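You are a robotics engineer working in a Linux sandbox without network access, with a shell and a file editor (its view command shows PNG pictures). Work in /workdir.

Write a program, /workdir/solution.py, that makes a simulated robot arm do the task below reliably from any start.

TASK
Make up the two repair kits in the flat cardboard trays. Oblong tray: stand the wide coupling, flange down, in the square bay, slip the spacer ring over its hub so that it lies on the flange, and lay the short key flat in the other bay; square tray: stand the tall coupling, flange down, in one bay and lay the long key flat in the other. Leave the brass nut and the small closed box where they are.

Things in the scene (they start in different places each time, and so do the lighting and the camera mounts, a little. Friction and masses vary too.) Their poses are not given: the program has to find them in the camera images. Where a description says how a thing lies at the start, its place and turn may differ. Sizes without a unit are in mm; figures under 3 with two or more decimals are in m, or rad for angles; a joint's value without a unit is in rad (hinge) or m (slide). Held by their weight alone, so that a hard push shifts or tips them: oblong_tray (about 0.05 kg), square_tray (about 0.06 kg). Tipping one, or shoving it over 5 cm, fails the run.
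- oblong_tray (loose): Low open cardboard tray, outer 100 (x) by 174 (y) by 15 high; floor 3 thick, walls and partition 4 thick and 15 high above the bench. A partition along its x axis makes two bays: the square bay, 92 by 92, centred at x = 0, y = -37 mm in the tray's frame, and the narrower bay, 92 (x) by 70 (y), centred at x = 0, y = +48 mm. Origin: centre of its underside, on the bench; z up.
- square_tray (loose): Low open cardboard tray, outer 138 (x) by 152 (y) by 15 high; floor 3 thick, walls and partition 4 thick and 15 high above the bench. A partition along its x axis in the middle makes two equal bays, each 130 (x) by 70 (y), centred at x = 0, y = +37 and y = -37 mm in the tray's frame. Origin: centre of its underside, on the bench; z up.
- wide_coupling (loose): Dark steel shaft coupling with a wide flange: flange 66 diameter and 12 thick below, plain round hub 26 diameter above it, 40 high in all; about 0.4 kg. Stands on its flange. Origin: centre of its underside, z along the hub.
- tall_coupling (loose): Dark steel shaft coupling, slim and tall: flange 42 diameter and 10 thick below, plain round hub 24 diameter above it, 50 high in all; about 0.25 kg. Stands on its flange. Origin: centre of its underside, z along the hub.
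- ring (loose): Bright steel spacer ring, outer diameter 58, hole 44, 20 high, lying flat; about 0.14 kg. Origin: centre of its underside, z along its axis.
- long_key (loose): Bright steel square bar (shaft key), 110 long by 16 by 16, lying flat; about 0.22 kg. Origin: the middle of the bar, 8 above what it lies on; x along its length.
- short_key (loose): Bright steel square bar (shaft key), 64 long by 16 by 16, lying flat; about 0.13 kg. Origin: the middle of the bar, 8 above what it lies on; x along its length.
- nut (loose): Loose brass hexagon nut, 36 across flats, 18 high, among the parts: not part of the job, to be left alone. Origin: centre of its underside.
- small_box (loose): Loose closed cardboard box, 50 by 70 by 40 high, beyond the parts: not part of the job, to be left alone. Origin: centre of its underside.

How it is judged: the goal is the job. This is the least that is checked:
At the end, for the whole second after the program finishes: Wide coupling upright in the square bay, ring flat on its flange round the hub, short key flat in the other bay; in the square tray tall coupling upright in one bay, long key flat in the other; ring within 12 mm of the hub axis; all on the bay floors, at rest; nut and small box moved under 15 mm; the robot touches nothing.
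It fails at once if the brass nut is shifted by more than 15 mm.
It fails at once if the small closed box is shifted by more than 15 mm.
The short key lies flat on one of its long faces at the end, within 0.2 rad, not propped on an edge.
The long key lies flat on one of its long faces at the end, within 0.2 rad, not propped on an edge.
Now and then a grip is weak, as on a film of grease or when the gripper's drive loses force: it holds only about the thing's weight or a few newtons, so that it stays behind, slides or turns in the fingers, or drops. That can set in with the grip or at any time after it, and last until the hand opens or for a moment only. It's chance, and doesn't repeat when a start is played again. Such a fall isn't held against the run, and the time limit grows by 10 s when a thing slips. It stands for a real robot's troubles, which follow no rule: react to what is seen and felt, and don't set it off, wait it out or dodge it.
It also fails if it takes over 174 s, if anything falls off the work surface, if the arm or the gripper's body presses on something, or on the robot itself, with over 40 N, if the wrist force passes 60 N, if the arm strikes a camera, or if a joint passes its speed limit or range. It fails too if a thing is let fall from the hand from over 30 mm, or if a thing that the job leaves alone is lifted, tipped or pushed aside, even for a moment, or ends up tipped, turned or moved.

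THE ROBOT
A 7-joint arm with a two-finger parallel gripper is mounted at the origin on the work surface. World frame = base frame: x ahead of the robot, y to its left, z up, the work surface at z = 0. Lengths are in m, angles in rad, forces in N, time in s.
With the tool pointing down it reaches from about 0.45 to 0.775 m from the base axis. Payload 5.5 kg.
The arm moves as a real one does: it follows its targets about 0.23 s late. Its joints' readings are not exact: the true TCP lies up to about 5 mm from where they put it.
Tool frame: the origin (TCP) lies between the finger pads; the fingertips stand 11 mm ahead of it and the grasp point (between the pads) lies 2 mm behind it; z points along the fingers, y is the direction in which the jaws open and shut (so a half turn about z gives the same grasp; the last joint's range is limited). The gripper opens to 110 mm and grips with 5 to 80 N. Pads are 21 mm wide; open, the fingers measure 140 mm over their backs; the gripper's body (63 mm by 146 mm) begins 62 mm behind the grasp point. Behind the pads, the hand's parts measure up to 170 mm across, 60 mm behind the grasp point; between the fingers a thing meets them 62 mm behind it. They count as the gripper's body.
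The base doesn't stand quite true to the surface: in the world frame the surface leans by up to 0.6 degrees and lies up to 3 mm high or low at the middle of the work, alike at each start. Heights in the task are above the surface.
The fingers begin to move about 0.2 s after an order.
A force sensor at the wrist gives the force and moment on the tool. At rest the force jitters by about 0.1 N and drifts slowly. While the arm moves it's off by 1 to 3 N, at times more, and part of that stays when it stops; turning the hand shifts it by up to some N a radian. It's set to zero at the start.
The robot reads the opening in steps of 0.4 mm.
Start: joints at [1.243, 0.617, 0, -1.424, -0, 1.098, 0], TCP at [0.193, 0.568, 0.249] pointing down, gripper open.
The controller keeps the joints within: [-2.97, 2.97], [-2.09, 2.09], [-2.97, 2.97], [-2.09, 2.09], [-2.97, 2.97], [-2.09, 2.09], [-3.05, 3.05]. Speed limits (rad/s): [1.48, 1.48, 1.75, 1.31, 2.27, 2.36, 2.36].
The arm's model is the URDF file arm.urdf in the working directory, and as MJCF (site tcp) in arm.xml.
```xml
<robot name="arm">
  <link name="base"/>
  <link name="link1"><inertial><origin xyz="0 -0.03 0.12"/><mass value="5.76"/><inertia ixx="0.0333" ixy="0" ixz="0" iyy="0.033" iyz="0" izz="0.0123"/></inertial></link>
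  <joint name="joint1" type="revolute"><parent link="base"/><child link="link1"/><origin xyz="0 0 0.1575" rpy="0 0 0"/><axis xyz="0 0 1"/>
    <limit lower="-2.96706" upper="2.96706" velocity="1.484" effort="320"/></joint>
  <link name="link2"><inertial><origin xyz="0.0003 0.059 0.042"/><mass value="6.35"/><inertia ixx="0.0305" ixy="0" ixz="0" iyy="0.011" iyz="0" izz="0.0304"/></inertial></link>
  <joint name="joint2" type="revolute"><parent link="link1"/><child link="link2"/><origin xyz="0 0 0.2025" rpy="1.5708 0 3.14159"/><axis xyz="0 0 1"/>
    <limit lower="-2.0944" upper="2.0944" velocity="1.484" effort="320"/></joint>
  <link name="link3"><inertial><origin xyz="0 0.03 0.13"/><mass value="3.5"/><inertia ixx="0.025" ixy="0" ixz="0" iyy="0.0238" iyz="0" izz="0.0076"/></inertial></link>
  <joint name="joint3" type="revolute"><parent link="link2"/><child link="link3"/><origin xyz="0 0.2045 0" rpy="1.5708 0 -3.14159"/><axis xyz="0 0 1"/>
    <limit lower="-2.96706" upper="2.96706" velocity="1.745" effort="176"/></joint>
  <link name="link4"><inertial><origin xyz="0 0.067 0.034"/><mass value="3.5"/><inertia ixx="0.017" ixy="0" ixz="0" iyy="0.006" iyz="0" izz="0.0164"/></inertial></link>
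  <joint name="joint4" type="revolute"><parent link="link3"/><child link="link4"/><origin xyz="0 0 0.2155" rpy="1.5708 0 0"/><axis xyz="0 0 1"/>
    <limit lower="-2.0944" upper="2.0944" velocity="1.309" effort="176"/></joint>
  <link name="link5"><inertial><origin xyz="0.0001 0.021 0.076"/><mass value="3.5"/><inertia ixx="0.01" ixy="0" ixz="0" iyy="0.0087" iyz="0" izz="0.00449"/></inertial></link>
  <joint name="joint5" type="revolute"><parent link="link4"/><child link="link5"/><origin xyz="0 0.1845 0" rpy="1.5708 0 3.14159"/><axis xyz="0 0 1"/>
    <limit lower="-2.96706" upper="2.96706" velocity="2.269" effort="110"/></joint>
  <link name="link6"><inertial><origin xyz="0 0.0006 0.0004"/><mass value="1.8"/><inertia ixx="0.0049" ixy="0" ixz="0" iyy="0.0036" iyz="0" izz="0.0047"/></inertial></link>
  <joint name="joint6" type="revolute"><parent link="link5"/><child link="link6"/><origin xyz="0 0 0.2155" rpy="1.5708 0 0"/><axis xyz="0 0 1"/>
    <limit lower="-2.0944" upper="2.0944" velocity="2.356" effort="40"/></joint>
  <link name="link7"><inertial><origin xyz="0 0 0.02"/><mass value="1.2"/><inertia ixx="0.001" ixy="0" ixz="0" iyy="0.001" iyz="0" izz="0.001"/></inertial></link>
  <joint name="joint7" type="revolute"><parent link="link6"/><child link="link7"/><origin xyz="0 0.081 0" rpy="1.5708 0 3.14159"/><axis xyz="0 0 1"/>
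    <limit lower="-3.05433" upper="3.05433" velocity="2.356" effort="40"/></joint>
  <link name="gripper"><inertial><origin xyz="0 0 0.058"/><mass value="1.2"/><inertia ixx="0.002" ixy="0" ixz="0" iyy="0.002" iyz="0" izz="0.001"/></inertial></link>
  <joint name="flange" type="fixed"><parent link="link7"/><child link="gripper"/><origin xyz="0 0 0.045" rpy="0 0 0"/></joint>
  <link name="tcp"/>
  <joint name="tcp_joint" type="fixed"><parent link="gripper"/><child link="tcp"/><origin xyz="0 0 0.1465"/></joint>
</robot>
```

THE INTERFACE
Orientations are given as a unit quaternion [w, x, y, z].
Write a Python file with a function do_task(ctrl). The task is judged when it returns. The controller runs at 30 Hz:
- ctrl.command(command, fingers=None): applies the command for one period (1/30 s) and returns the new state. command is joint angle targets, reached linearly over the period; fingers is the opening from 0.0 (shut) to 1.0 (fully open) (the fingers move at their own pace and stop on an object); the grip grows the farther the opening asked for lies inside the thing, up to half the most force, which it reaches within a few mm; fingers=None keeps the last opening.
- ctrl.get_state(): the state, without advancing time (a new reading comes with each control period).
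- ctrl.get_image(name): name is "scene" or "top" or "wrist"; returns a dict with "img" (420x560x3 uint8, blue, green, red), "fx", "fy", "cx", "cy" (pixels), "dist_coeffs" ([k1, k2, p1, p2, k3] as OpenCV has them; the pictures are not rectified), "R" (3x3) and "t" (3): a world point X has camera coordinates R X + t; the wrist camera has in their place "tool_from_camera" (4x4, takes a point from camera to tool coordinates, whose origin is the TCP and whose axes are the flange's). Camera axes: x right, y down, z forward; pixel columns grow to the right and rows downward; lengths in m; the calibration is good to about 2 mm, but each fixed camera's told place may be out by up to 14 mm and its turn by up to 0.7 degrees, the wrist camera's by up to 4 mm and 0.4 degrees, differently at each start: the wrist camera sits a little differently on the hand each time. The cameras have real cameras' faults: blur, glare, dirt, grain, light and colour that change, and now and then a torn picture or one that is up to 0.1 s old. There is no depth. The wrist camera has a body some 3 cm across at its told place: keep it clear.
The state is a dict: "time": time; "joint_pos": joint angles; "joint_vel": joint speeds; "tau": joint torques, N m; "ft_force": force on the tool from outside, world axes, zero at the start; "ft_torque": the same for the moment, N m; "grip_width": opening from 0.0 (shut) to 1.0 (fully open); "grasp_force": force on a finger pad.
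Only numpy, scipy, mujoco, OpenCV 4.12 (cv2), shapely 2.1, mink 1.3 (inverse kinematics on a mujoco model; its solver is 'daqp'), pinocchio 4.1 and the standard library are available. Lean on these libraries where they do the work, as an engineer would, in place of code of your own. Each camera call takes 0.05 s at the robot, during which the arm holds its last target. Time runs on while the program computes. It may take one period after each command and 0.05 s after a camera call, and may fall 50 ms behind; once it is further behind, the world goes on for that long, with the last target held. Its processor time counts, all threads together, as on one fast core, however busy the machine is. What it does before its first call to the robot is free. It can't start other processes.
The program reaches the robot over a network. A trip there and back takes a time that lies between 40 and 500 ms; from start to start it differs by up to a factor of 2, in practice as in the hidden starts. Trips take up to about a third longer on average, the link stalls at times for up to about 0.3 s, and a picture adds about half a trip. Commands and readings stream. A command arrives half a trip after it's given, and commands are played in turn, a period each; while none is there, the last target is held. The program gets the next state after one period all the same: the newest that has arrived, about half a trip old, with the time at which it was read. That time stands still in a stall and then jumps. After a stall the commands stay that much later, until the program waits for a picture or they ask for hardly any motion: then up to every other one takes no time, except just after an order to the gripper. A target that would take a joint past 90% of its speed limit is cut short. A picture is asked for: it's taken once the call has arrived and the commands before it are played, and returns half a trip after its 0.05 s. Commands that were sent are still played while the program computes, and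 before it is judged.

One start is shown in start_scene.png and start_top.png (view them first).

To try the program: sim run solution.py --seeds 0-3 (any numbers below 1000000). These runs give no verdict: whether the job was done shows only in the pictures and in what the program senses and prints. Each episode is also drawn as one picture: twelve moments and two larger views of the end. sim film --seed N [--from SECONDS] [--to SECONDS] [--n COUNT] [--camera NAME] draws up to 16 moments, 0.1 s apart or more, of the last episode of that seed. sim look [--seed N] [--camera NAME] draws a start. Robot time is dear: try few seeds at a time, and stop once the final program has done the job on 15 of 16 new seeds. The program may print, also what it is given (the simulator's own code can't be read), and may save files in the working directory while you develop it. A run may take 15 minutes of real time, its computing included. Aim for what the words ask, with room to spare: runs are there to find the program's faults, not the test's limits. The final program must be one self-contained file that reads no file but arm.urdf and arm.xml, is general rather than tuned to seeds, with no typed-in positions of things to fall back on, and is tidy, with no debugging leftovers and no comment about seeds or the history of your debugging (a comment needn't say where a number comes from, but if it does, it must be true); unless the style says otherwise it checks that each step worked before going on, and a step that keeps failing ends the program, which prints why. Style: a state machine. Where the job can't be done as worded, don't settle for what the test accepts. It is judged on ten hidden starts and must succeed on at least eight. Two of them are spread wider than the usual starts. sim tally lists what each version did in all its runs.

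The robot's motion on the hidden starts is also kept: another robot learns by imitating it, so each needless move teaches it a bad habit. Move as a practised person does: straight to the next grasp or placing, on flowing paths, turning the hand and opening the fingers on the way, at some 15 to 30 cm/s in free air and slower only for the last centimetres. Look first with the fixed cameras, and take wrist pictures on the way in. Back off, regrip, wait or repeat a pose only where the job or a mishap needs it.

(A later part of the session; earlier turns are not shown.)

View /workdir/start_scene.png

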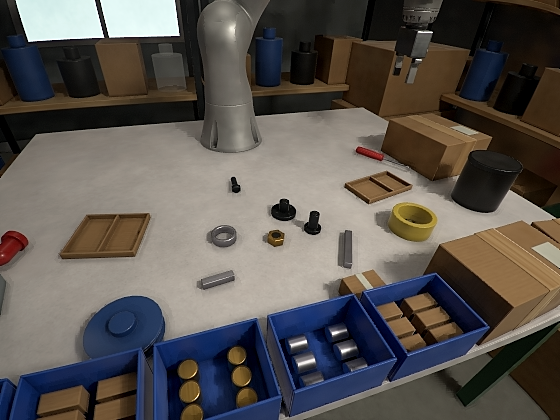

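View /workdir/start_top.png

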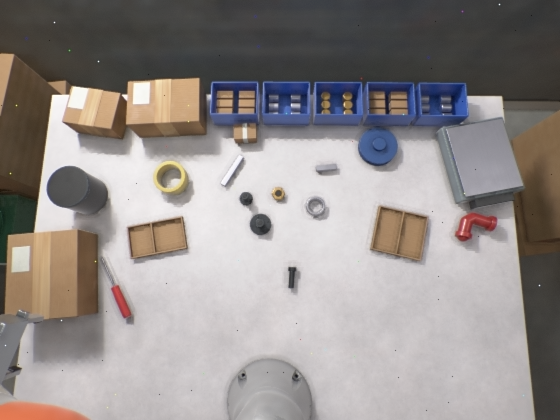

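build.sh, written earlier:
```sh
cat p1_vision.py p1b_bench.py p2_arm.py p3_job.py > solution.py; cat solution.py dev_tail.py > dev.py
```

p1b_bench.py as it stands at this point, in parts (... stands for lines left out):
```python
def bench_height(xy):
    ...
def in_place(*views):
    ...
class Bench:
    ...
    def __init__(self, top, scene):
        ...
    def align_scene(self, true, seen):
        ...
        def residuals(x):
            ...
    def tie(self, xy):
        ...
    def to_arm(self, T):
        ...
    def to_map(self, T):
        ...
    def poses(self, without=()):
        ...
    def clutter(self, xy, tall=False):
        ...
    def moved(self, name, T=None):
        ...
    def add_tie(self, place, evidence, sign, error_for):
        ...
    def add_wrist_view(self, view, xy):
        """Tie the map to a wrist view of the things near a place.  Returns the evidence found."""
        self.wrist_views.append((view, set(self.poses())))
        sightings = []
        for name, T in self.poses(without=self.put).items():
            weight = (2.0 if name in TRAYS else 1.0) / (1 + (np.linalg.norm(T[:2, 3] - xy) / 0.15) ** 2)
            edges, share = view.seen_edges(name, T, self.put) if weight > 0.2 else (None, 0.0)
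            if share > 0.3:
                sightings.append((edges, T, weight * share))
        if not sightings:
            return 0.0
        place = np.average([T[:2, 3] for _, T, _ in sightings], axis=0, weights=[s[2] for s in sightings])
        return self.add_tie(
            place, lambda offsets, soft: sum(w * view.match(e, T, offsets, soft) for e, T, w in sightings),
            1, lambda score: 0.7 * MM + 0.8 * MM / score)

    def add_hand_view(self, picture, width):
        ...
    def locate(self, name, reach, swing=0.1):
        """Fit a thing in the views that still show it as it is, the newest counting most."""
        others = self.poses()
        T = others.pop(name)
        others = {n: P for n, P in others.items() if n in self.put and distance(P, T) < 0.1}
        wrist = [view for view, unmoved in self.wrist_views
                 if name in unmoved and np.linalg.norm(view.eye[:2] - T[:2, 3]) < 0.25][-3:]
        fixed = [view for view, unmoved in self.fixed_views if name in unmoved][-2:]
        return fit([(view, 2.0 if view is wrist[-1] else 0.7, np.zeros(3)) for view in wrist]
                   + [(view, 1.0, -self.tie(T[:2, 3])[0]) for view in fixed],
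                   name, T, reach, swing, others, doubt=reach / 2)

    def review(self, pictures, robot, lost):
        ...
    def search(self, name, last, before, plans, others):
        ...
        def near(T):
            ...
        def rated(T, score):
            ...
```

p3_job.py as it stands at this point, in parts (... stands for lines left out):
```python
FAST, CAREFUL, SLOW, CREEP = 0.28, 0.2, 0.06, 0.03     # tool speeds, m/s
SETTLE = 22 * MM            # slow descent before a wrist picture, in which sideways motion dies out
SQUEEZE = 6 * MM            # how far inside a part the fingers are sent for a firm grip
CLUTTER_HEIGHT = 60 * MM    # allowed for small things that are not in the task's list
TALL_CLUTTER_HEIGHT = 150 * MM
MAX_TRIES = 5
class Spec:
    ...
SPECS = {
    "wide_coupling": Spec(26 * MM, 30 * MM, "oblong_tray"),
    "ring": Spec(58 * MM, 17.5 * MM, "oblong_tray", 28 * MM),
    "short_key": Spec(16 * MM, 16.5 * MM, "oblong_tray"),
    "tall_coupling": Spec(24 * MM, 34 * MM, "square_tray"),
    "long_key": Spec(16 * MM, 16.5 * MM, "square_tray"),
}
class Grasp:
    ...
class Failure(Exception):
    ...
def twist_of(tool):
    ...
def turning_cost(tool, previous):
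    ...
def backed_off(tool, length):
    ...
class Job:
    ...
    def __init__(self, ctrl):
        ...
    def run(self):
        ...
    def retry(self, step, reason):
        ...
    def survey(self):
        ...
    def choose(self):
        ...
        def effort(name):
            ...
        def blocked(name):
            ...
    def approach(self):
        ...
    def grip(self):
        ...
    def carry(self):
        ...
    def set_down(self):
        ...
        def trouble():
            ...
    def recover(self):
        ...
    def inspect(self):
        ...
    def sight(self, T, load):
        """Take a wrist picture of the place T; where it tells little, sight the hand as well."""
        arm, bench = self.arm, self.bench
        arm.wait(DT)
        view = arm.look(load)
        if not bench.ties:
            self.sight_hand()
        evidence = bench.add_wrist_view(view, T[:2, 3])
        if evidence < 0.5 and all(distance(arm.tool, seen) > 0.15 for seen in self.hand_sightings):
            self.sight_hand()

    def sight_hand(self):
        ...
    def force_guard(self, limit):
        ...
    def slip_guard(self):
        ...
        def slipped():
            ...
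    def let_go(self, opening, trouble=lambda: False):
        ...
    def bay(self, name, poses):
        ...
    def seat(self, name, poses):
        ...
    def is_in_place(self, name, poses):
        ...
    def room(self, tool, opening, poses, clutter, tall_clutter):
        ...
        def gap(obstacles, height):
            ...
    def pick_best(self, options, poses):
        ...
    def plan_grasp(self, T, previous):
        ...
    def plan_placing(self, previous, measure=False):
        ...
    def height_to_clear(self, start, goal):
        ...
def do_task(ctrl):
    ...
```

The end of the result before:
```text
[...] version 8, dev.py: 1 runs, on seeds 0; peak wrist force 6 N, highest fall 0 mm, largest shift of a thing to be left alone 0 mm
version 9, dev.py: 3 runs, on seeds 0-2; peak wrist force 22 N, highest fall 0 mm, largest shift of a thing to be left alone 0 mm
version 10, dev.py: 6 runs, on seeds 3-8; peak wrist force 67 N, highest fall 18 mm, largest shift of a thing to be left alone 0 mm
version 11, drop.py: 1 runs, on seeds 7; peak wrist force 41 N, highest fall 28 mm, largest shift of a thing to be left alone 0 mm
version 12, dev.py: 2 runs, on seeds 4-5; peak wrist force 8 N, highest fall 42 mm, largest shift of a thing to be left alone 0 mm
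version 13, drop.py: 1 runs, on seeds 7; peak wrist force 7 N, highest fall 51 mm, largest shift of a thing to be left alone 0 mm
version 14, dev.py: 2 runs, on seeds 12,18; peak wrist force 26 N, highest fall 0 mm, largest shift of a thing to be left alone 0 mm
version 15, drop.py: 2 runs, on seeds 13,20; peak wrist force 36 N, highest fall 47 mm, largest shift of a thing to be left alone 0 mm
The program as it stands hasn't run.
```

```bash
cd /workdir && sed -n 365,548p p1_vision.py; cat t15.py
```

```text
    """One picture with the pose of its camera, and the ways to find things in it."""

    def __init__(self, picture, world_from_camera, hidden_by=None):
        self.picture = picture
        self.hidden_by = hidden_by or {}    # poses of the robot's parts and what it holds
        self.place(world_from_camera)
        self.log = cv2.LUT(picture["img"], np.log(np.arange(256, dtype=np.float32) + 25))
        self.edge = edge_field(self.log)
        self.soft_edge = cv2.GaussianBlur(self.edge, (0, 0), 1.3)
        x0, x1, y0, y1 = WORK_AREA
        uv = self.project(grid(np.linspace(x0, x1, 40), np.linspace(y0, y1, 80), [0.0]))
        colours = sample(self.log, uv[self.in_frame(uv)])[0] if self.in_frame(uv).any() else self.log[100]
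        light = colours.min(1)
        low, high = np.percentile(light, (60, 90))
        self.bench = np.median(colours[(light >= low) & (light <= high)], axis=0)
        self.black = min(np.percentile(colours.mean(1), 1.5) - self.bench.mean(), -0.7)

    def place(self, world_from_camera):
        self.world_from_camera, self.eye = world_from_camera, world_from_camera[:3, 3].copy()
        self.camera_from_world = np.linalg.inv(world_from_camera)

    def project(self, points):
        p = self.picture
        c = apply(self.camera_from_world, points)
        x, y = (np.clip(c[..., i] / np.maximum(c[..., 2], 1e-3), -1.5, 1.5) for i in (0, 1))
        k1, k2, p1, p2, k3 = p["dist_coeffs"]
        r2 = np.minimum(x * x + y * y, 1.7)
        radial = 1 + r2 * (k1 + r2 * (k2 + r2 * k3))
        u = x * radial + 2 * p1 * x * y + p2 * (r2 + 2 * x * x)
        v = y * radial + 2 * p2 * x * y + p1 * (r2 + 2 * y * y)
        return np.stack([p["fx"] * u + p["cx"], p["fy"] * v + p["cy"]], -1)

    def in_frame(self, uv):
        return np.all((uv > 3) & (uv < np.array(self.log.shape[1::-1]) - 4), axis=-1)

    def sees(self, points, poses):
        return self.in_frame(self.project(points)) & SOLIDS.visible(self.eye, points, {**poses, **self.hidden_by})

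    def likeness(self, log_colours, colour):
        """How well (0 to 1) pixels suit a colour class, taking the bench as white."""
        b, g, r = np.moveaxis(log_colours - self.bench, -1, 0)
        light, warmth = (b + g + r) / 3, r - b
        if colour == "card":
            return ramp(warmth, 0.06, 0.18) * ramp(g - b, 0.02, 0.07) * ramp(r - g, 0.0, 0.04)
        if colour == "brass":
            return ramp(warmth, 0.1, 0.35) * ramp(g - b, 0.05, 0.2)
        darkness = light / self.black
        if colour == "dark":
            return ramp(darkness, 0.3, 0.6) * ramp(warmth, -0.7, -0.4) * ramp(g - b, 0.4, 0.2)
        return ramp(np.abs(warmth), 0.4, 0.2) * ramp(darkness, 0.7, 0.45)

    def match(self, edges, T, offsets, soft=False):
        """The mean evidence for edge samples put at T, for each of many small offsets."""
        points = apply(T, edges[:, :3])
        nudged = self.project(np.stack([points, points + edges[:, 3:6] @ T[:3, :3].T,
                                        *(points + MM * np.eye(3)[:, None])]))
        uv, along, slopes = nudged[0], nudged[1] - nudged[0], (nudged[2:] - nudged[0]) / MM
        length = np.linalg.norm(along, axis=1) + 1e-9
        du, dv = along.T / length
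        share = length * edges[:, 6]
        weights = np.c_[dv * dv - du * du, -2 * du * dv] * (share / (share[share > 0].sum() + 1e-9))[:, None]
        moved = uv.ravel().astype("f4") + offsets.astype("f4") @ slopes.reshape(3, -1).astype("f4")
        found = sample(self.soft_edge if soft else self.edge, moved.reshape(len(offsets), -1, 2))
        return found.reshape(len(offsets), -1) @ weights.ravel().astype("f4")

    def seen_edges(self, name, T, others=None):
        """A thing's edge samples in sight, and their share of those the thing itself leaves in sight."""
        edges = SHAPES[name].edges(apply(np.linalg.inv(T), self.eye))
        points = apply(T, edges[:, :3])
        if self.in_frame(self.project(points)).mean() < 0.2:
            return edges[:0], 0.0
        seen = self.sees(points, {**(others or {}), name: T})
        return edges[seen], min(1.0, seen.mean() / 0.6)

    def colour_score(self, name, T, others):
        """How well the picture has a thing's colour where T puts it."""
        points = apply(T, SHAPES[name].surface)
        points = points[self.sees(points, others)]
        if not len(points):
            return 0.0
        return float(self.likeness(sample(self.log, self.project(points))[0], SHAPES[name].colour).mean())

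    def partition_evidence(self, T, others=None):
        """Positive if the oblong tray's partition is where T puts it, negative if half a turn off."""
        marks = []
        for side in (1, -1):
            points = apply(T, grid(steps(36 * MM, 4 * MM), side * 11 * MM + steps(7 * MM, MM), [WALL]))
            seen = self.sees(points, others or {}).reshape(19, -1).all(1)
            if seen.sum() < 4:
                return 0.0
            profile = sample(self.log, self.project(points))[0].mean(1).reshape(19, -1)[seen]
            marks.append(np.abs(np.diff(np.median(profile, axis=0), 2)).sum() + 0.01)
        return float(np.log(marks[0] / marks[1]))


def scan(sources, name, T, stages, others=None, doubt=np.inf):
    """Search for a thing's pose in several views at once, in stages of turns, offsets and softness.

    Each source is a view, its weight and the offset from T's frame to its own.  Poses much farther
    than doubt from T are less welcome.  Returns the pose and the mean of the views' edge evidence.
    """
    used, start, middle = [], T[:3, 3], pose(z=SHAPES[name].height / 2)
    for view, weight, offset in sources:
        edges, share = view.seen_edges(name, shifted(T, offset),
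                                       {n: shifted(P, offset) for n, P in (others or {}).items()})
        if share > 0.3:
            used.append((view, weight * share, offset, edges))
    if not used:
        return T, 0.0
    for turns, offsets, soft in stages:
        poses = [turned(T @ middle, turn) @ np.linalg.inv(middle) for turn in turns]
        scores = sum(weight * np.array([view.match(edges, shifted(P, offset), offsets, soft) for P in poses])
                     for view, weight, offset, edges in used) / sum(source[1] for source in used)
        penalty = 0.02 * ((T[:3, 3] + offsets - start) ** 2).sum(1) / doubt ** 2
        i, j = np.unravel_index((scores - penalty).argmax(), scores.shape)
        T = shifted(poses[i], offsets[j])
    return T, float(scores[i, j])


def fit(sources, name, T, reach, swing=0.1, others=None, doubt=np.inf):
    """Fit a thing within reach (sideways) and swing (yaw) of T."""
    radius, stages = np.abs(SHAPES[name].footprint.bounds).max(), []
    for step, soft in ((2 * MM, True), (0.6 * MM, False)):
        yaws = steps(swing, 1.3 * step / radius) if SHAPES[name].symmetry or tilt_of(T) > 0.2 else [0.0]
        stages.append((grid([0.0], [0.0], yaws), grid(steps(reach, step), steps(reach, step), [0.0]), soft))
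        reach, swing = 1.5 * step, step / radius
    return scan(sources, name, T, stages, others, doubt)


def fit_freely(sources, name, T, others):
    """Fit a thing that does not lie flat, in its height and tilt too."""
    for size, soft in ((1.0, True), (1.0, True), (0.5, False)):
        turns = size * 0.14 * np.vstack([np.zeros(3), np.eye(3), -np.eye(3)])
        offsets = grid(*[size * steps(4 * MM, 2 * MM)] * 3)
        T, score = scan(sources, name, T, [(turns, offsets, soft)] * 2, others)
    return T, score


class Plan:
    """A view redrawn as seen from straight above, in which things are searched for."""
    CELL = 3 * MM

    def __init__(self, view, area=WORK_AREA):
        self.view = view
        self.origin = np.array([area[0], area[2]])
        xs, ys = np.arange(area[0], area[1], self.CELL), np.arange(area[2], area[3], self.CELL)
        points = self.points = grid(xs, ys, [12 * MM]).reshape(len(xs), len(ys), 3)
        reach = np.hypot(points[..., 0], points[..., 1])
        uv = view.project(points)
        self.allowed = view.in_frame(uv) & (reach > REACH[0]) & (reach < REACH[1])
        log = np.where(view.in_frame(uv)[..., None], sample(view.log, uv), view.bench).astype("f4")
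        self.log = cv2.GaussianBlur(log, (0, 0), 0.7)
        background = cv2.medianBlur(((self.log - 3.2) * 100).astype(np.uint8), 31) / np.float32(100) + 3.2
        difference = np.linalg.norm(self.log - background, axis=2)
        noise = np.median(difference) + 0.02
        self.stands_out = ramp(difference, 1.2 * noise, 4 * noise)
        self.solid = 1 - view.likeness(self.log, "steel").astype("f4")     # coloured or dark

    def clutter(self, taken):
        """The ground covered by coloured or dark things other than those on the taken ground."""
        mask = (self.solid > 0.6) | (np.ptp(self.log - self.view.bench, axis=2) > 0.18)
        mask = cv2.morphologyEx(mask.astype(np.uint8), cv2.MORPH_OPEN, np.ones((3, 3), np.uint8))
        contours = cv2.findContours(mask, cv2.RETR_EXTERNAL, cv2.CHAIN_APPROX_SIMPLE)[0]
        blobs = [shapely.Polygon(self.origin + self.CELL * c[:, 0, ::-1]).buffer(2 * MM, quad_segs=1)
                 for c in contours if len(c) > 3]
        rest = shapely.get_parts(shapely.union_all(blobs).difference(taken))
        return shapely.union_all([p.simplify(2 * MM) for p in rest if p.area > 3e-4])

    def mean_over(self, image, points, yaw):
        """For every cell, the image's mean over the points of a thing put there."""
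        cells = np.round(apply(pose(yaw=yaw), points)[:, :2] / self.CELL).astype(int)
        half = np.abs(cells).max()
        kernel = np.zeros((2 * half + 1, 2 * half + 1), "f4")
        np.add.at(kernel, tuple(cells.T + half), 1 / len(points))
        return cv2.filter2D(image, -1, kernel)

    def fill(self, name, yaws, in_the_open):
        """For every yaw and cell, how well a thing's colour fills just its footprint there."""
        shape = SHAPES[name]
        present = busy = self.view.likeness(self.log, shape.colour).astype("f4")
        if shape.colour != "card":
            present = busy = present * self.stands_out
            if in_the_open:
                busy = np.maximum(present, 0.6 * self.stands_out) + 1.5 * self.solid
import sys,glob,time
from t3 import draw,Play
from solution import *
from util import *
np.set_printoptions(suppress=True,precision=1,linewidth=220)
out=[];E=[]
for f in sorted(glob.glob('data/r_*.pkl')):
    log,pics,EV=pickle.load(open(f,'rb'));pl=Play(pics);arm=Arm(pl)
    ins=[e for e in EV if e[0]=='inspect']
    if not ins or log[0] is None:continue
    B=Bench(fixed_view(pics[0]),fixed_view(pics[1]));M=dict(B.mapped);prev=0;res=[];truth={}
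    for k,e in enumerate(EV):
        if e[0]=='set_down' and e[1] in e[4] and e[1] in('wide_coupling','tall_coupling','short_key','long_key'):
            nx=[x for x in EV[k:] if x[0]=='inspect']
            if not nx:continue
            x=nx[0];arm.state=pics[x[3]-1]['s'];V=[View(p,o.world_from_camera,arm.solids()) for p,o in zip(pics[x[3]-2:x[3]],(B.top,B.scene))]
            tr=SPECS[e[1]].tray;G=M[tr]@np.linalg.inv(e[4][tr])@e[4][e[1]];U,s=fit(in_place(*V),e[1],G,.014,.05);truth.setdefault(tr,[]).append((e[4][e[1]]-U)[:2,3])
    for e in EV:
        for i in range(prev,e[3]):
            p=pics[i]
            if p['name']!='wrist':continue
            pl.i=i;arm.history=deque([l['q'] for l in log[:p['i']]][::-1][:32],32);arm.joints=log[p['i']-1]['q'];v=arm.look({} if e[0]=='approach' else {e[1]:np.linalg.inv(e[5])})
            if e[0]=='carry':B.moved(e[1])
            hand=i+1<len(pics) and pics[i+1]['name']=='scene';h=None
            def H():
                pl.i=i+1;B.add_hand_view(arm.picture('scene'),arm.width)
            first=not B.ties
            if hand and first:H()
            n=len(B.ties);sc=B.add_wrist_view(v,arm.tool[:2,3]);w=B.ties[-1][1] if len(B.ties)>n else np.zeros(2)
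            if hand and not first:H();h=B.ties[-1][1]
            if e[0]=='carry' and SPECS[e[1]].tray in truth:
                tr=SPECS[e[1]].tray;t=np.mean(truth[tr],0);T,s=B.locate(tr,.006,.03);err=((T-M[tr])[:2,3]-t)*1e3;E.append(np.linalg.norm(err))
                lum=np.percentile(p['img'][100:300,150:410].max(2),75)
                if len(sys.argv)>1 and (lum<70 or E[-1]>3.5):print(f,e[1][:4],'lum',lum,'reg%.2f'%sc,'wrist',(w-t)*1e3,'hand',h if h is None else (h-t)*1e3,'tie',(B.tie(T[:2,3])[0][:2]-t)*1e3,'loc',err)
                if E[-1]>5:
                    im=p['img'];im=(255*(im/np.percentile(im,99.5)).clip(0,1)**.5).astype('u1');draw(v,tr,shifted(B.to_arm(M[tr]),t-B.tie(T[:2,3])[0][:2]),im);out.append(im[:330])
        prev=e[3]
        if e[0]=='set_down' and e[1] in e[4]:B.moved(e[1],e[4][e[1]])
print(len(E),np.percentile(E,[50,90,100]))
if out:cv2.imwrite('m.png',mont(out[:6],3))
```

```bash
cd /workdir && python t15.py v 2>&1 | tail -40
```

```text
data/r_106957.pkl tall lum 57.0 reg0.87 wrist [-4.4 -0.3] hand None tie [-3.9 -0.4] loc [-4.   0.2]
data/r_106957.pkl wide lum 17.0 reg0.22 wrist [6.6 5.3] hand [-0.3  1.7] tie [2.4 3.7] loc [2.3 3.8]
data/r_106957.pkl long lum 43.0 reg0.50 wrist [-3.3  1.1] hand None tie [-3.6  0. ] loc [-3.8  0.7]
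data/r_106957.pkl shor lum 52.0 reg0.18 wrist [4.9 5.9] hand None tie [2.8 3.8] loc [2.7 3.3]
data/r_106957.pkl ring lum 15.0 reg0.23 wrist [2.7 2.7] hand None tie [2.7 3.6] loc [2.6 3.1]
data/r_215384.pkl wide lum 38.0 reg0.30 wrist [-1.6 -3.8] hand [1.  0.4] tie [-0.2 -0.7] loc [-2. -3.]
data/r_215384.pkl ring lum 42.0 reg0.22 wrist [ 0.  -4.4] hand None tie [ 0.  -1.1] loc [-1.8 -3.4]
data/r_215384.pkl tall lum 40.0 reg0.48 wrist [ 1.1 -3. ] hand [ 2.  -0.2] tie [ 1.3 -2.1] loc [ 1.3 -2.1]
data/r_215384.pkl long lum 27.0 reg0.49 wrist [-1.1  1.5] hand None tie [ 0.5 -0.8] loc [ 1.1 -0.7]
data/r_215384.pkl shor lum 20.0 reg0.59 wrist [-4.  -4.1] hand None tie [-1.6 -2.4] loc [-3.4 -3. ]
data/r_224094.pkl tall lum 47.0 reg0.49 wrist [ 1.4 -2.6] hand [-1.1 -1.4] tie [ 1.  -2.7] loc [ 0.4 -2.1]
data/r_224094.pkl long lum 43.0 reg0.97 wrist [-0.6  2.3] hand None tie [-0.   0.3] loc [-0.6  2.3]
data/r_224094.pkl wide lum 47.0 reg0.36 wrist [1.4 3.3] hand [0.8 0.2] tie [0.7 1.7] loc [0.7 0.5]
data/r_224094.pkl ring lum 40.0 reg0.41 wrist [ 0.2 -0.8] hand None tie [0.5 0.9] loc [-0.1 -0.3]
data/r_224094.pkl shor lum 50.0 reg0.47 wrist [-3.   0.4] hand None tie [-0.4  0.7] loc [0.2 0.1]
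data/r_283994.pkl tall lum 17.0 reg0.57 wrist [ 2.3 -4.5] hand None tie [ 2.4 -4.2] loc [ 2.4 -4.8]
data/r_283994.pkl wide lum 37.0 reg0.59 wrist [ 4.3 -8.9] hand None tie [ 4.3 -8.1] loc [ 4.2 -8.5]
data/r_283994.pkl long lum 20.0 reg0.50 wrist [ 4.9 -0.2] hand [ 0.9 -3.1] tie [ 3.  -2.6] loc [ 4.2 -2. ]
data/r_283994.pkl ring lum 22.0 reg0.33 wrist [  4.1 -10. ] hand [ 2.3 -0.9] tie [ 3.5 -6.6] loc [ 4.7 -6.1]
data/r_283994.pkl shor lum 30.0 reg0.66 wrist [ 0.5 -7.6] hand None tie [ 2.4 -7. ] loc [ 0.6 -8.1]
data/r_284842.pkl ring lum 67.0 reg0.94 wrist [0.2 2.4] hand None tie [0.6 2.5] loc [0.6 2.5]
data/r_538761.pkl tall lum 27.0 reg0.71 wrist [ 2.4 -0.1] hand None tie [ 1.7 -0.5] loc [2.3 0.1]
data/r_538761.pkl wide lum 43.0 reg0.66 wrist [-4.1 -7.7] hand None tie [-4.1 -6.9] loc [-4.1 -7.5]
data/r_605459.pkl long lum 95.0 reg1.12 wrist [ 1.  -5.3] hand None tie [ 1.7 -3.4] loc [ 2.3 -5.4]
data/r_779783.pkl tall lum 93.0 reg0.00 wrist [-6.6 -1.8] hand [ 2.9 -3.6] tie [3.4 0.6] loc [3.4 1.2]
59 [2.1 4.8 9.5]
```

```bash
cd /workdir && python - <<'E'
import re
def sub(f,a,b):
    s=open(f).read();assert s.count(a)==1,(f,a,s.count(a));open(f,'w').write(s.replace(a,b))
sub('p1_vision.py','''        self.log = cv2.LUT(picture["img"]''','''        middle = picture["img"][100:300:4, 150:410:4].max(2)
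        self.trust = np.clip(np.percentile(middle, 75) / 80, 0.3, 1.0)     # low for a dark picture
        self.log = cv2.LUT(picture["img"]''')
sub('p1b_bench.py','''1, lambda score: 0.7 * MM + 0.8 * MM / score)''','''1, lambda score: (0.7 * MM + 0.8 * MM / score) / view.trust)''')
sub('p1b_bench.py','''[(view, 2.0 if view is wrist[-1] else 0.7, np.zeros(3)) for view in wrist]''','''[(view, view.trust * (2.0 if view is wrist[-1] else 0.7), np.zeros(3)) for view in wrist]''')
sub('p3_job.py','''evidence = bench.add_wrist_view(view, T[:2, 3])''','''evidence = bench.add_wrist_view(view, T[:2, 3]) * view.trust''')
E
sh build.sh; python t15.py v 2>&1 | tail -30
```

```text
data/r_106957.pkl tall lum 57.0 reg0.88 wrist [-4.2  0.1] hand None tie [-3.5 -0.3] loc [-4.2  0.3]
data/r_106957.pkl wide lum 17.0 reg0.21 wrist [1.4 6.6] hand [-0.6  1.7] tie [0.1 3.1] loc [0.1 2.6]
data/r_106957.pkl long lum 43.0 reg0.50 wrist [-3.3  1.2] hand None tie [-3.3 -0.1] loc [-4.   0.6]
data/r_106957.pkl shor lum 52.0 reg0.18 wrist [4.6 6.3] hand None tie [0.6 3.1] loc [1.2 2.6]
data/r_106957.pkl ring lum 15.0 reg0.19 wrist [3.1 1.6] hand None tie [0.7 3.1] loc [1.2 3.2]
data/r_215384.pkl wide lum 38.0 reg0.29 wrist [-1.6 -3.7] hand [1.1 0.5] tie [0.9 0.8] loc [0.3 0.3]
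data/r_215384.pkl ring lum 42.0 reg0.22 wrist [ 0.2 -4.4] hand None tie [1.1 0.7] loc [0.5 0.1]
data/r_215384.pkl tall lum 40.0 reg0.43 wrist [ 1.9 -3.1] hand [1.4 0. ] tie [ 1.6 -1.2] loc [ 1.6 -1.8]
data/r_215384.pkl long lum 27.0 reg0.52 wrist [-1.3  2.3] hand None tie [ 1.3 -0.8] loc [ 1.3 -0.8]
data/r_215384.pkl shor lum 20.0 reg0.59 wrist [-3.9 -3.3] hand None tie [0.7 0.3] loc [ 0.7 -0.2]
data/r_224094.pkl tall lum 47.0 reg0.48 wrist [ 1.1 -2.6] hand [-1.2 -1.2] tie [ 0.6 -2.7] loc [ 0.6 -2.1]
data/r_224094.pkl long lum 43.0 reg0.98 wrist [-0.4  1.9] hand None tie [ 0.1 -0.4] loc [-0.5  1.6]
data/r_224094.pkl wide lum 47.0 reg0.35 wrist [1.2 3.2] hand [1.  0.3] tie [0.3 1.3] loc [0.3 0.7]
data/r_224094.pkl ring lum 40.0 reg0.42 wrist [-0.2 -0.7] hand None tie [0.2 1. ] loc [ 0.2 -0.2]
data/r_224094.pkl shor lum 50.0 reg0.45 wrist [-2.9  0.6] hand None tie [-0.5  0.9] loc [0.1 0.3]
data/r_283994.pkl tall lum 17.0 reg0.57 wrist [ 2.2 -4.7] hand None tie [ 1.4 -2.4] loc [ 2.6 -1.8]
data/r_283994.pkl wide lum 37.0 reg0.56 wrist [ 6.1 -2.2] hand None tie [ 4.2 -0.2] loc [ 5.6 -2. ]
data/r_283994.pkl long lum 20.0 reg0.46 wrist [ 3.6 -4.2] hand [ 0.5 -2.5] tie [ 1.2 -2.7] loc [ 1.8 -2.7]
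data/r_283994.pkl ring lum 22.0 reg0.32 wrist [  4.  -10.1] hand [ 2.7 -0.6] tie [ 3.1 -0.7] loc [ 3.6 -1.3]
data/r_283994.pkl shor lum 30.0 reg0.66 wrist [ 1.6 -4.2] hand None tie [ 2.8 -1.3] loc [ 2.2 -1.8]
data/r_284842.pkl ring lum 67.0 reg0.94 wrist [0.2 2.3] hand None tie [0.6 2.4] loc [0.6 2.4]
data/r_538761.pkl tall lum 27.0 reg0.57 wrist [2.5 0.1] hand None tie [ 1.1 -0.5] loc [2.5 0.1]
data/r_538761.pkl wide lum 43.0 reg0.77 wrist [-4.2 -8. ] hand None tie [-2.8 -5.5] loc [-3.4 -6.1]
data/r_605459.pkl long lum 95.0 reg1.12 wrist [ 1.  -5.3] hand None tie [ 1.7 -3.4] loc [ 2.3 -5.4]
data/r_779783.pkl tall lum 93.0 reg0.00 wrist [-6.6 -1.8] hand [ 2.8 -3.5] tie [3.3 0.7] loc [3.9 1.3]
59 [1.9 3.9 7. ]
```

```bash
cd /workdir && cat drops.txt; python -m pyflakes solution.py 2>&1 | head; awk 'length>120' solution.py; sim run drop.py --seeds 20 2>&1 | tail -40
```

```text
DROPS.update(wide_coupling=('grip',lambda d,z,n:d<.2),ring=('grip',lambda d,z,n:d<.17),tall_coupling=('grip',lambda d,z,n:n>12),short_key=('grip',lambda d,z,n:d<.19),long_key=('grip',lambda d,z,n:d<.17))
seed 20: ran (87.25 s, 4.46 s of it while the program computed)
  peaks (forces smoothed over 0.04 s; joint_speed as a share of its limit): {'wrist_N': 45.82, 'joint_speed': 0.47}
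  printed:
      0.5 survey None 
    DROP tall_coupling
    tall_coupling: it slipped from the fingers or was jammed
      7.7 recover tall_coupling reg0.46[4.5 6.9] loc0.39[ 0.6 -0.6] w23.1 f40 o46 tw0.0
      9.6 inspect tall_coupling wide 0.54[ 47.9 327.4  -3. ] tall 0.49[  -2.  -318.1   -3.1] ring 0.28[ -67.8 -132.8  -12. ] long 0.37[ 122.5 -455.9   -3. ] shor 0.34[120.1 412.4  -3. ]
     18.0 set_down tall_coupling reg0.44[4.1 6.5] loc0.41[ 0.  -0.6] w23.1 f40 o46 tw0.0 reg0.68[5.1 6.6] loc0.44[ 0.  -0.6] grip20 Fz0
    DROP wide_coupling
    wide_coupling: it slipped from the fingers or was jammed
     24.5 recover wide_coupling reg0.40[4.3 5.8] loc0.38[ 0.  -0.8] w25.3 f40 o48 tw0.0
     26.7 inspect wide_coupling wide 0.42[12.2 59.   9.2] tilt0.28 tall 0.43[-0.9 -4.1  0.1] ring 0.27[-80.5 112.   14.1] long 0.37[ 123.1 -456.2   -3. ] shor 0.42[118.3 414.2  -3. ]
     34.4 set_down wide_coupling reg0.69[0.2 3.4] loc0.30[-0.5 -0.7] w25.3 f40 o48 tw-0.1 reg0.85[-0.6  3.5] loc0.39[-0.6 -0.6] grip14 Fz2
    DROP long_key
    long_key: it slipped from the fingers or was jammed
     40.5 recover long_key reg0.54[1.1 5.3] loc0.31[0.6 0.6] w15.5 f40 o38 tw-0.9
     42.5 inspect long_key wide 0.45[-3.  -3.1 -0.2] tall 0.42[-0.4 -4.5  0.1] ring 0.30[-95.6 168.1 -14.8] long 0.38[13.8 22.9  6.1] tilt0.11 shor 0.32[117.5 414.4  -3. ]
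     49.6 set_down long_key reg0.45[6.3 7.4] loc0.30[ 0.  -0.1] w15.1 f40 o38 tw-0.4 reg0.28[6.  7.1] loc0.36[0.6 0. ] grip40 Fz42
    long_key: it slipped from the fingers or was jammed
     49.6 recover long_key 
     51.9 inspect long_key wide 0.44[-3.1 -3.1 -0.2] tall 0.40[-0.6 -4.8  0.1] ring 0.28[-95.2 167.6 -14.8] long 0.47[-1.  -3.1 -0.1] shor 0.34[120.1 414.8  -3. ]
    DROP ring
    ring: it slipped from the fingers or was jammed
     57.0 recover ring reg0.57[1.2 5.6] loc0.24[-6.  -4.6] w56.0 f40 o80 tw-0.2
     59.2 inspect ring wide 0.42[-2.8 -3.2 -0.2] tall 0.41[-0.4 -4.3  0.1] ring 0.42[-18.6  57.8  -3.3] tilt0.30 long 0.45[-1.8 -3.5 -0.1] shor 0.46[118.3 414.2  -3. ]
     66.7 set_down ring reg0.72[-0.8  3.7] loc0.31[ 0.1 -2. ] w57.1 f19 o74 tw-0.1 reg0.65[-1.9  2.1] loc0.27[-2.4 -3.8] grip40 Fz-0
    DROP short_key
    short_key: it slipped from the fingers or was jammed
     74.1 recover short_key reg0.49[3.4 7.2] loc0.42[-2.   2.6] w15.5 f40 o38 tw0.8
     76.3 inspect short_key wide 0.36[-3.2 -3.2 -0.2] tall 0.35[ 0.  -5.3  0.1] ring 0.36[-4.5 -9.4 -0. ] long 0.38[-2.3 -8.  -0.1] shor 0.36[10.1 83.  -3.1]
     83.3 set_down short_key reg0.62[0.1 5. ] loc0.32[0.6 2. ] w15.5 f40 o38 tw0.1 reg0.71[-1.4  3. ] loc0.40[-1.8 -2.6] grip14 Fz-0
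     85.7 inspect short_key wide 0.35[-3.  -3.4 -0.2] tall 0.41[-0.3 -4.5  0.1] ring 0.36[-4.4 -9.6 -0. ] long 0.48[-1.  -3.1 -0.1] shor 0.53[-2.8 -8.5  0.2]
    Both kits are made up.
    tag 538761
seed 20 drawn, picture: /workdir/pics/film_54_20.png
1 run
```

View /workdir/pics/film_54_20.png

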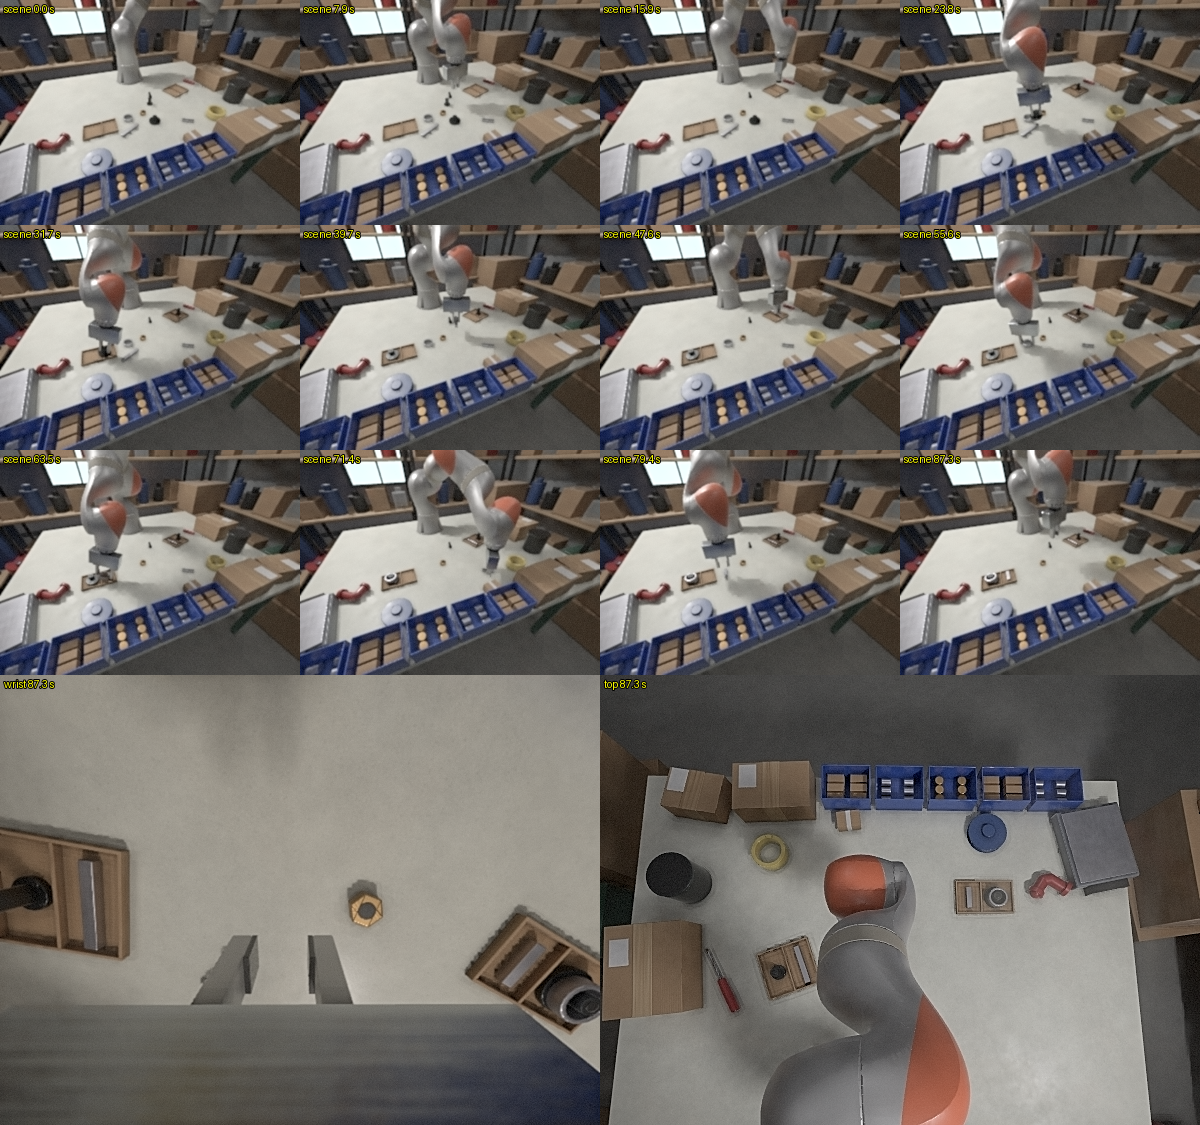

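```bash
cd /workdir && sim run solution.py --seeds 100-103 2>&1 | tail -40
```

```text
seed 100: ran (69.38 s, 3.12 s of it while the program computed)
  peaks (forces smoothed over 0.04 s; joint_speed as a share of its limit): {'wrist_N': 43.76, 'joint_speed': 0.7}
  printed:
    short_key: the fingers closed to 23 mm, not 16 mm
    wide_coupling: it is not in its place
    ring: it is not in its place
    short_key: the fingers closed to 23 mm, not 16 mm
    short_key: the fingers closed to 23 mm, not 16 mm
    short_key: the fingers closed to 23 mm, not 16 mm
    short_key: the fingers closed to 23 mm, not 16 mm
    Stopped: short_key failed 5 times, last because the fingers closed to 23 mm, not 16 mm.
seed 101: ran (51.56 s, 1.05 s of it while the program computed)
  peaks (forces smoothed over 0.04 s; joint_speed as a share of its limit): {'wrist_N': 7.48, 'joint_speed': 0.69}
  printed:
    short_key: it stayed behind
    Both kits are made up.
seed 102: ran (44.54 s, 1.07 s of it while the program computed)
  peaks (forces smoothed over 0.04 s; joint_speed as a share of its limit): {'wrist_N': 5.66, 'joint_speed': 0.7}
  printed:
    Both kits are made up.
seed 103: stopped at 26.91 s: the force at the wrist passed 60 N (26.91 s, 1.88 s of it while the program computed)
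  peaks (forces smoothed over 0.04 s; joint_speed as a share of its limit): {'wrist_N': 60.24, 'joint_speed': 0.7}
  printed:
    short_key: it touched down early
seed 100 drawn, picture: /workdir/pics/film_58_100.png
seed 101 drawn, picture: /workdir/pics/film_58_101.png
seed 102 drawn, picture: /workdir/pics/film_58_102.png
seed 103 drawn, picture: /workdir/pics/film_58_103.png
4 run
```

View /workdir/pics/film_58_100.png

View /workdir/pics/film_58_103.png

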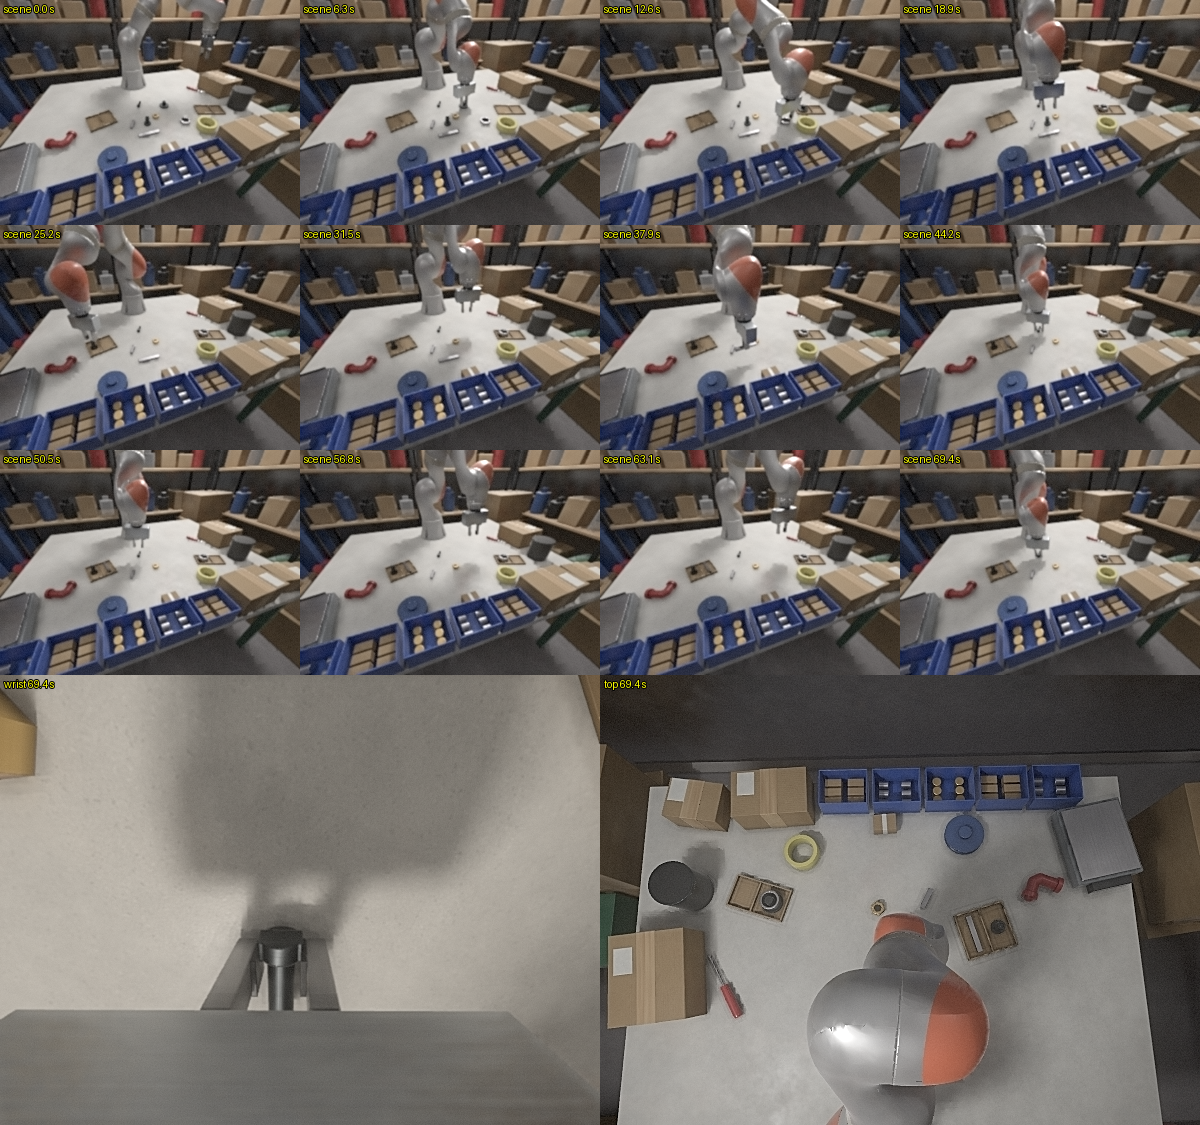

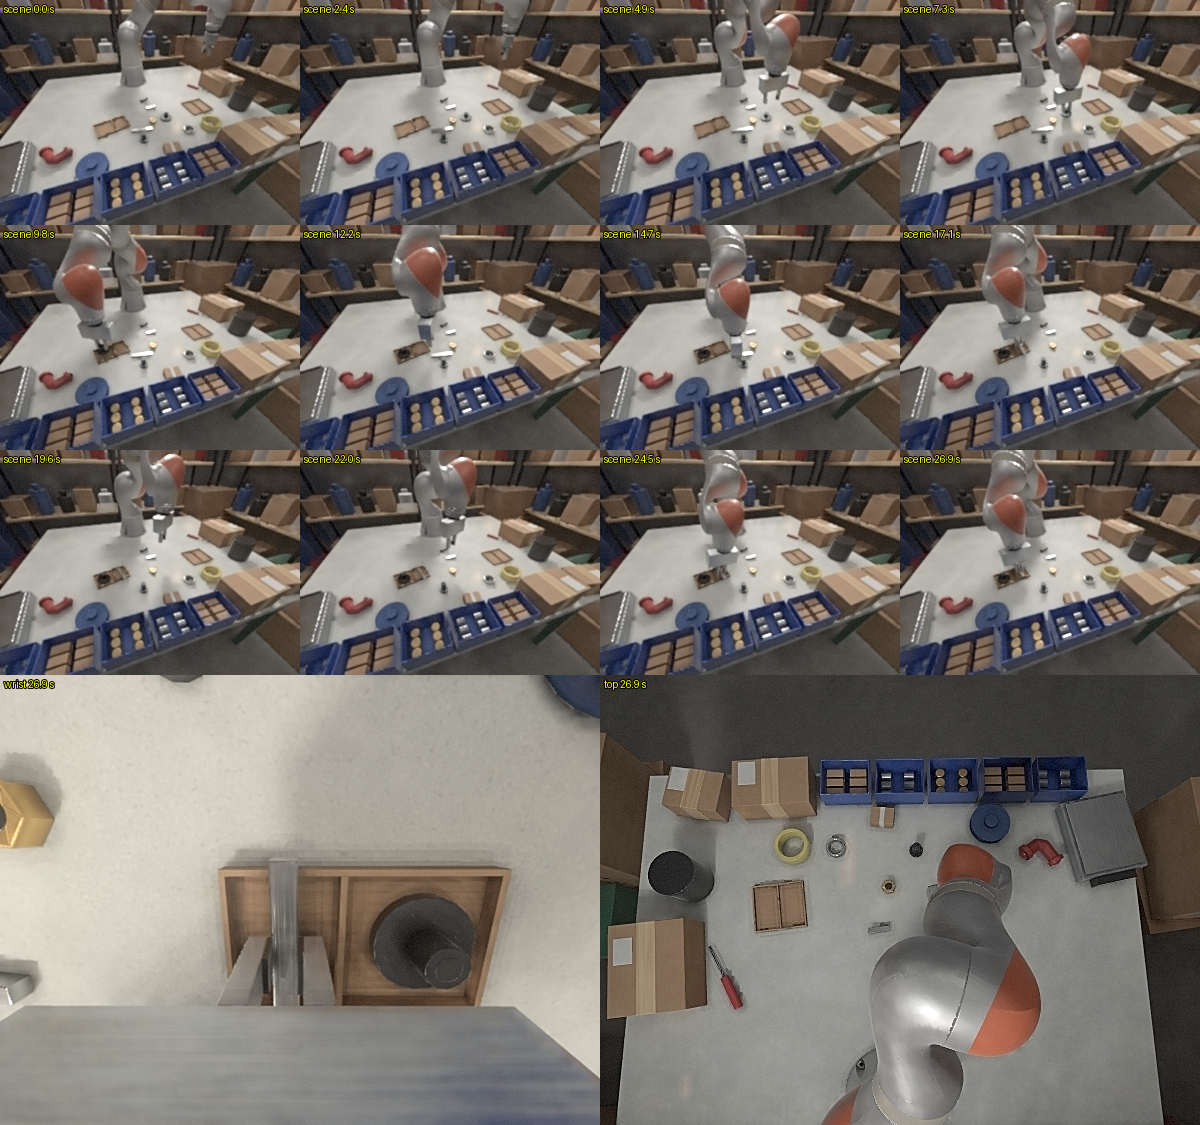

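```bash
cd /workdir && ls; ls data | head -80; cat cap.py t1.py util.py t3.py; sim --help | head -30
```

```text
arm.urdf
arm.xml
build.sh
cap0.py
cap1.py
cap2.py
data
dev.py
dev_tail.py
drop.py
drops.txt
exp.py
exp_tail.py
looks.txt
m.png
m2.png
p1_vision.py
p1b_bench.py
p2_arm.py
p3_job.py
pics
solution.py
start_scene.png
start_top.png
t1.py
t10.py
t11.py
t12.py
t13.py
t14.py
t15.py
t2.py
t3.py
t4.py
t5.py
t6.py
t7.py
t8.py
t9.py
util.py
cap1.log
d_13.pkl
d_20.pkl
d_7a.pkl
d_7b.pkl
e_106957.pkl
e_215384.pkl
e_283994.pkl
e_284842.pkl
e_298571.pkl
e_417286.pkl
e_538761.pkl
e_638177.pkl
f0.pkl
f1.pkl
f10.pkl
f11.pkl
f12.pkl
f13.pkl
f14.pkl
f15.pkl
f16.pkl
f17.pkl
f18.pkl
f19.pkl
f2.pkl
f20.pkl
f21.pkl
f22.pkl
f23.pkl
f3.pkl
f4.pkl
f5.pkl
f6.pkl
f7.pkl
f8.pkl
f9.pkl
first.pkl
r_104618.pkl
r_106957.pkl
r_215384.pkl
r_224094.pkl
r_283994.pkl
r_284842.pkl
r_298571.pkl
r_417286.pkl
r_489672.pkl
r_538761.pkl
r_605459.pkl
r_638177.pkl
r_779783.pkl
w0.pkl
from t3 import draw
from solution import *
from util import *
out=[]
for s in range(24):
    d=pickle.load(open(f'data/f{s}.pkl','rb'));v=fixed_view(d['top2']);B=Bench(v,fixed_view(d['scene']));im=cv2.resize(v.picture['img'][90:310,70:490],None,fx=1.1,fy=1.1)
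    for n,T in B.mapped.items():draw(v,n,T,im,1.1,(70,90),(0,0,255) if n=='short_key' else (0,255,0))
    for c,col in((B.mapped_clutter,(255,0,255)),(B.clutter([.5,0],True),(0,255,255))):
      for p in shapely.get_parts(c):
        q=np.array(p.exterior.coords);cv2.polylines(im,[((v.project(np.c_[q,q[:,0]*0+.012])-(70,90))*1.1).astype('i4')],True,col)
    out.append(im)
cv2.imwrite('m.png',mont(out,4))
import cv2,numpy as np,pickle
def ortho(im,x0,x1,y0,y1,res,z=0):
    X,Y=np.meshgrid(np.arange(x1,x0,-res),np.arange(y1,y0,-res),indexing='ij')
    P=np.stack([X,Y,X*0+z],-1).reshape(-1,3)
    K=np.array([[im['fx'],0,im['cx']],[0,im['fy'],im['cy']],[0,0,1]])
    uv=cv2.projectPoints(P,cv2.Rodrigues(im['R'])[0],im['t'],K,im['dist_coeffs'])[0].reshape(*X.shape,2).astype('f4')
    return cv2.remap(im['img'],uv[...,0],uv[...,1],cv2.INTER_CUBIC)
def mont(L,n):
    L=list(L)
    while len(L)%n: L.append(L[0]*0)
    return np.vstack([np.hstack(L[i:i+n]) for i in range(0,len(L),n)])
def plot(series,fn='m.png',W=1600,H=220):
    out=[]
    for name,t,ys in series:
        ys=np.array(ys,float).reshape(len(t),-1);t=np.array(t);im=np.full((H,W,3),255,'u1');lo,hi=ys.min(),ys.max()+1e-9
        for k in range(int(t[0])+1,int(t[-1])+1):
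            x=int((k-t[0])/(t[-1]-t[0])*W);cv2.line(im,(x,0),(x,H),(225,225,225));cv2.putText(im,str(k),(x,H-3),0,.35,(0,0,0))
        for j in range(ys.shape[1]):
            cv2.polylines(im,[np.c_[(t-t[0])/(t[-1]-t[0])*W,H-10-(ys[:,j]-lo)/(hi-lo)*(H-20)].astype('i4')],False,[(0,0,255),(0,160,0),(255,0,0),(0,0,0)][j%4])
        cv2.putText(im,f'{name} {lo:.4f}..{hi:.4f}',(5,15),0,.5,(0,0,0));im[-1]=0;out.append(im)
    cv2.imwrite(fn,np.vstack(out))
import sys,glob,importlib
exec(open('p1_vision.py').read()+open('p2_arm.py').read())
from util import *
def draw(v,name,T,im,S=1,o=(0,0),col=(0,255,0),others={}):
    e=SHAPES[name].edges(apply(np.linalg.inv(T),v.eye));P=apply(T,e[e[:,6]>0,:3]);P=P[v.sees(P,{**others,name:T})]
    for p in v.project(P): cv2.circle(im,(int((p[0]-o[0]+.5)*S),int((p[1]-o[1]+.5)*S)),0 if S<3 else 1,col,-1)
class Play:
    def __init__(s,pics): s.pics=pics;s.i=0
    def get_state(s): return s.pics[s.i]['s']
    def get_image(s,n): return s.pics[s.i]
if __name__=='__main__':
  import time;out=[];o2=[];np.set_printoptions(suppress=True,precision=1,linewidth=200)
  for tag in (298571,283994,215384,538761,106957,417286,284842,638177):
    log,pics,looks=pickle.load(open(f'data/e_{tag}.pkl','rb'));pl=Play(pics);arm=Arm(pl)
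    t0=time.process_time();B=Bench(fixed_view(pics[0]),fixed_view(pics[1]));print(tag,'%.2f'%(time.process_time()-t0))
    for n,T,i in looks:
        pl.i=i;t0=time.process_time();v=arm.look(True);h=None
        if i+1<len(pics) and pics[i+1]['name']=='scene':
            s=pics[i+1]['s'];k=len(B.ties);tool=arm.tool_at(s['joint_pos']);h=B.add_hand_view(pics[i+1],tool,s['grip_width']*.11)
            if len(o2)<24 and len(o2)%6<6 and n in('wide_coupling','oblong_tray','short_key','square_tray'):
                Tm=shifted(tool,-np.r_[h[0],bench_height(tool[:2,3])]);e=hand_edges(s['grip_width']*.11);P=apply(Tm,e[:,:3]);P=P[B.scene.sees(P,hand_parts(Tm,s['grip_width']*.11))];uv=B.scene.project(P);o=(uv.mean(0)-60).astype(int).clip(0)
                im=cv2.resize(pics[i+1]['img'][o[1]:o[1]+120,o[0]:o[0]+120],None,fx=3.5,fy=3.5,interpolation=cv2.INTER_CUBIC)
                for p in uv: cv2.circle(im,tuple(((p-o+.5)*3.5).astype(int)),1,(0,255,0),-1)
                o2.append(im)
            del B.ties[k:]
        t0=time.process_time();k=len(B.ties);sc=B.add_wrist_view(v,B.poses[n][:2,3]);P=B.poses[n];U,s2=B.locate(n,.012 if 'tray' not in n else .005,.12 if 'tray' not in n else .03);dt=time.process_time()-t0
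        W,s3=fit(in_place(v),n,U,.006,.03)
        print(' %14s reg %.2f'%(n,sc),B.ties[-1][1]*1e3 if len(B.ties)>k else None,'hand',h and (h[0]*1e3,round(h[1],2)),'moved',(U-P)[:2,3]*1e3,'%.2f'%s2,'wristonly',(W-U)[:2,3]*1e3,'%.2f'%s3,'cam',arm.camera_offsets[arm.camera_votes.argmax()]*1e3,'t%.2f'%dt)
        im=v.picture['img'];im=(255*(im/np.percentile(im,99.5)).clip(0,1)**.5).astype('u1')
        im=cv2.resize(im[120:300,190:370],None,fx=1.5,fy=1.5,interpolation=cv2.INTER_CUBIC);draw(v,n,U,im,1.5,(190,120));out.append(im)
  cv2.imwrite('m.png',mont(out,7));cv2.imwrite('m2.png',mont(o2,4))
usage: sim [-h] {run,look,film,tally} ...

positional arguments:
  {run,look,film,tally}

options:
  -h, --help            show this help message and exit
cat: cap.py: No such file or directory
```

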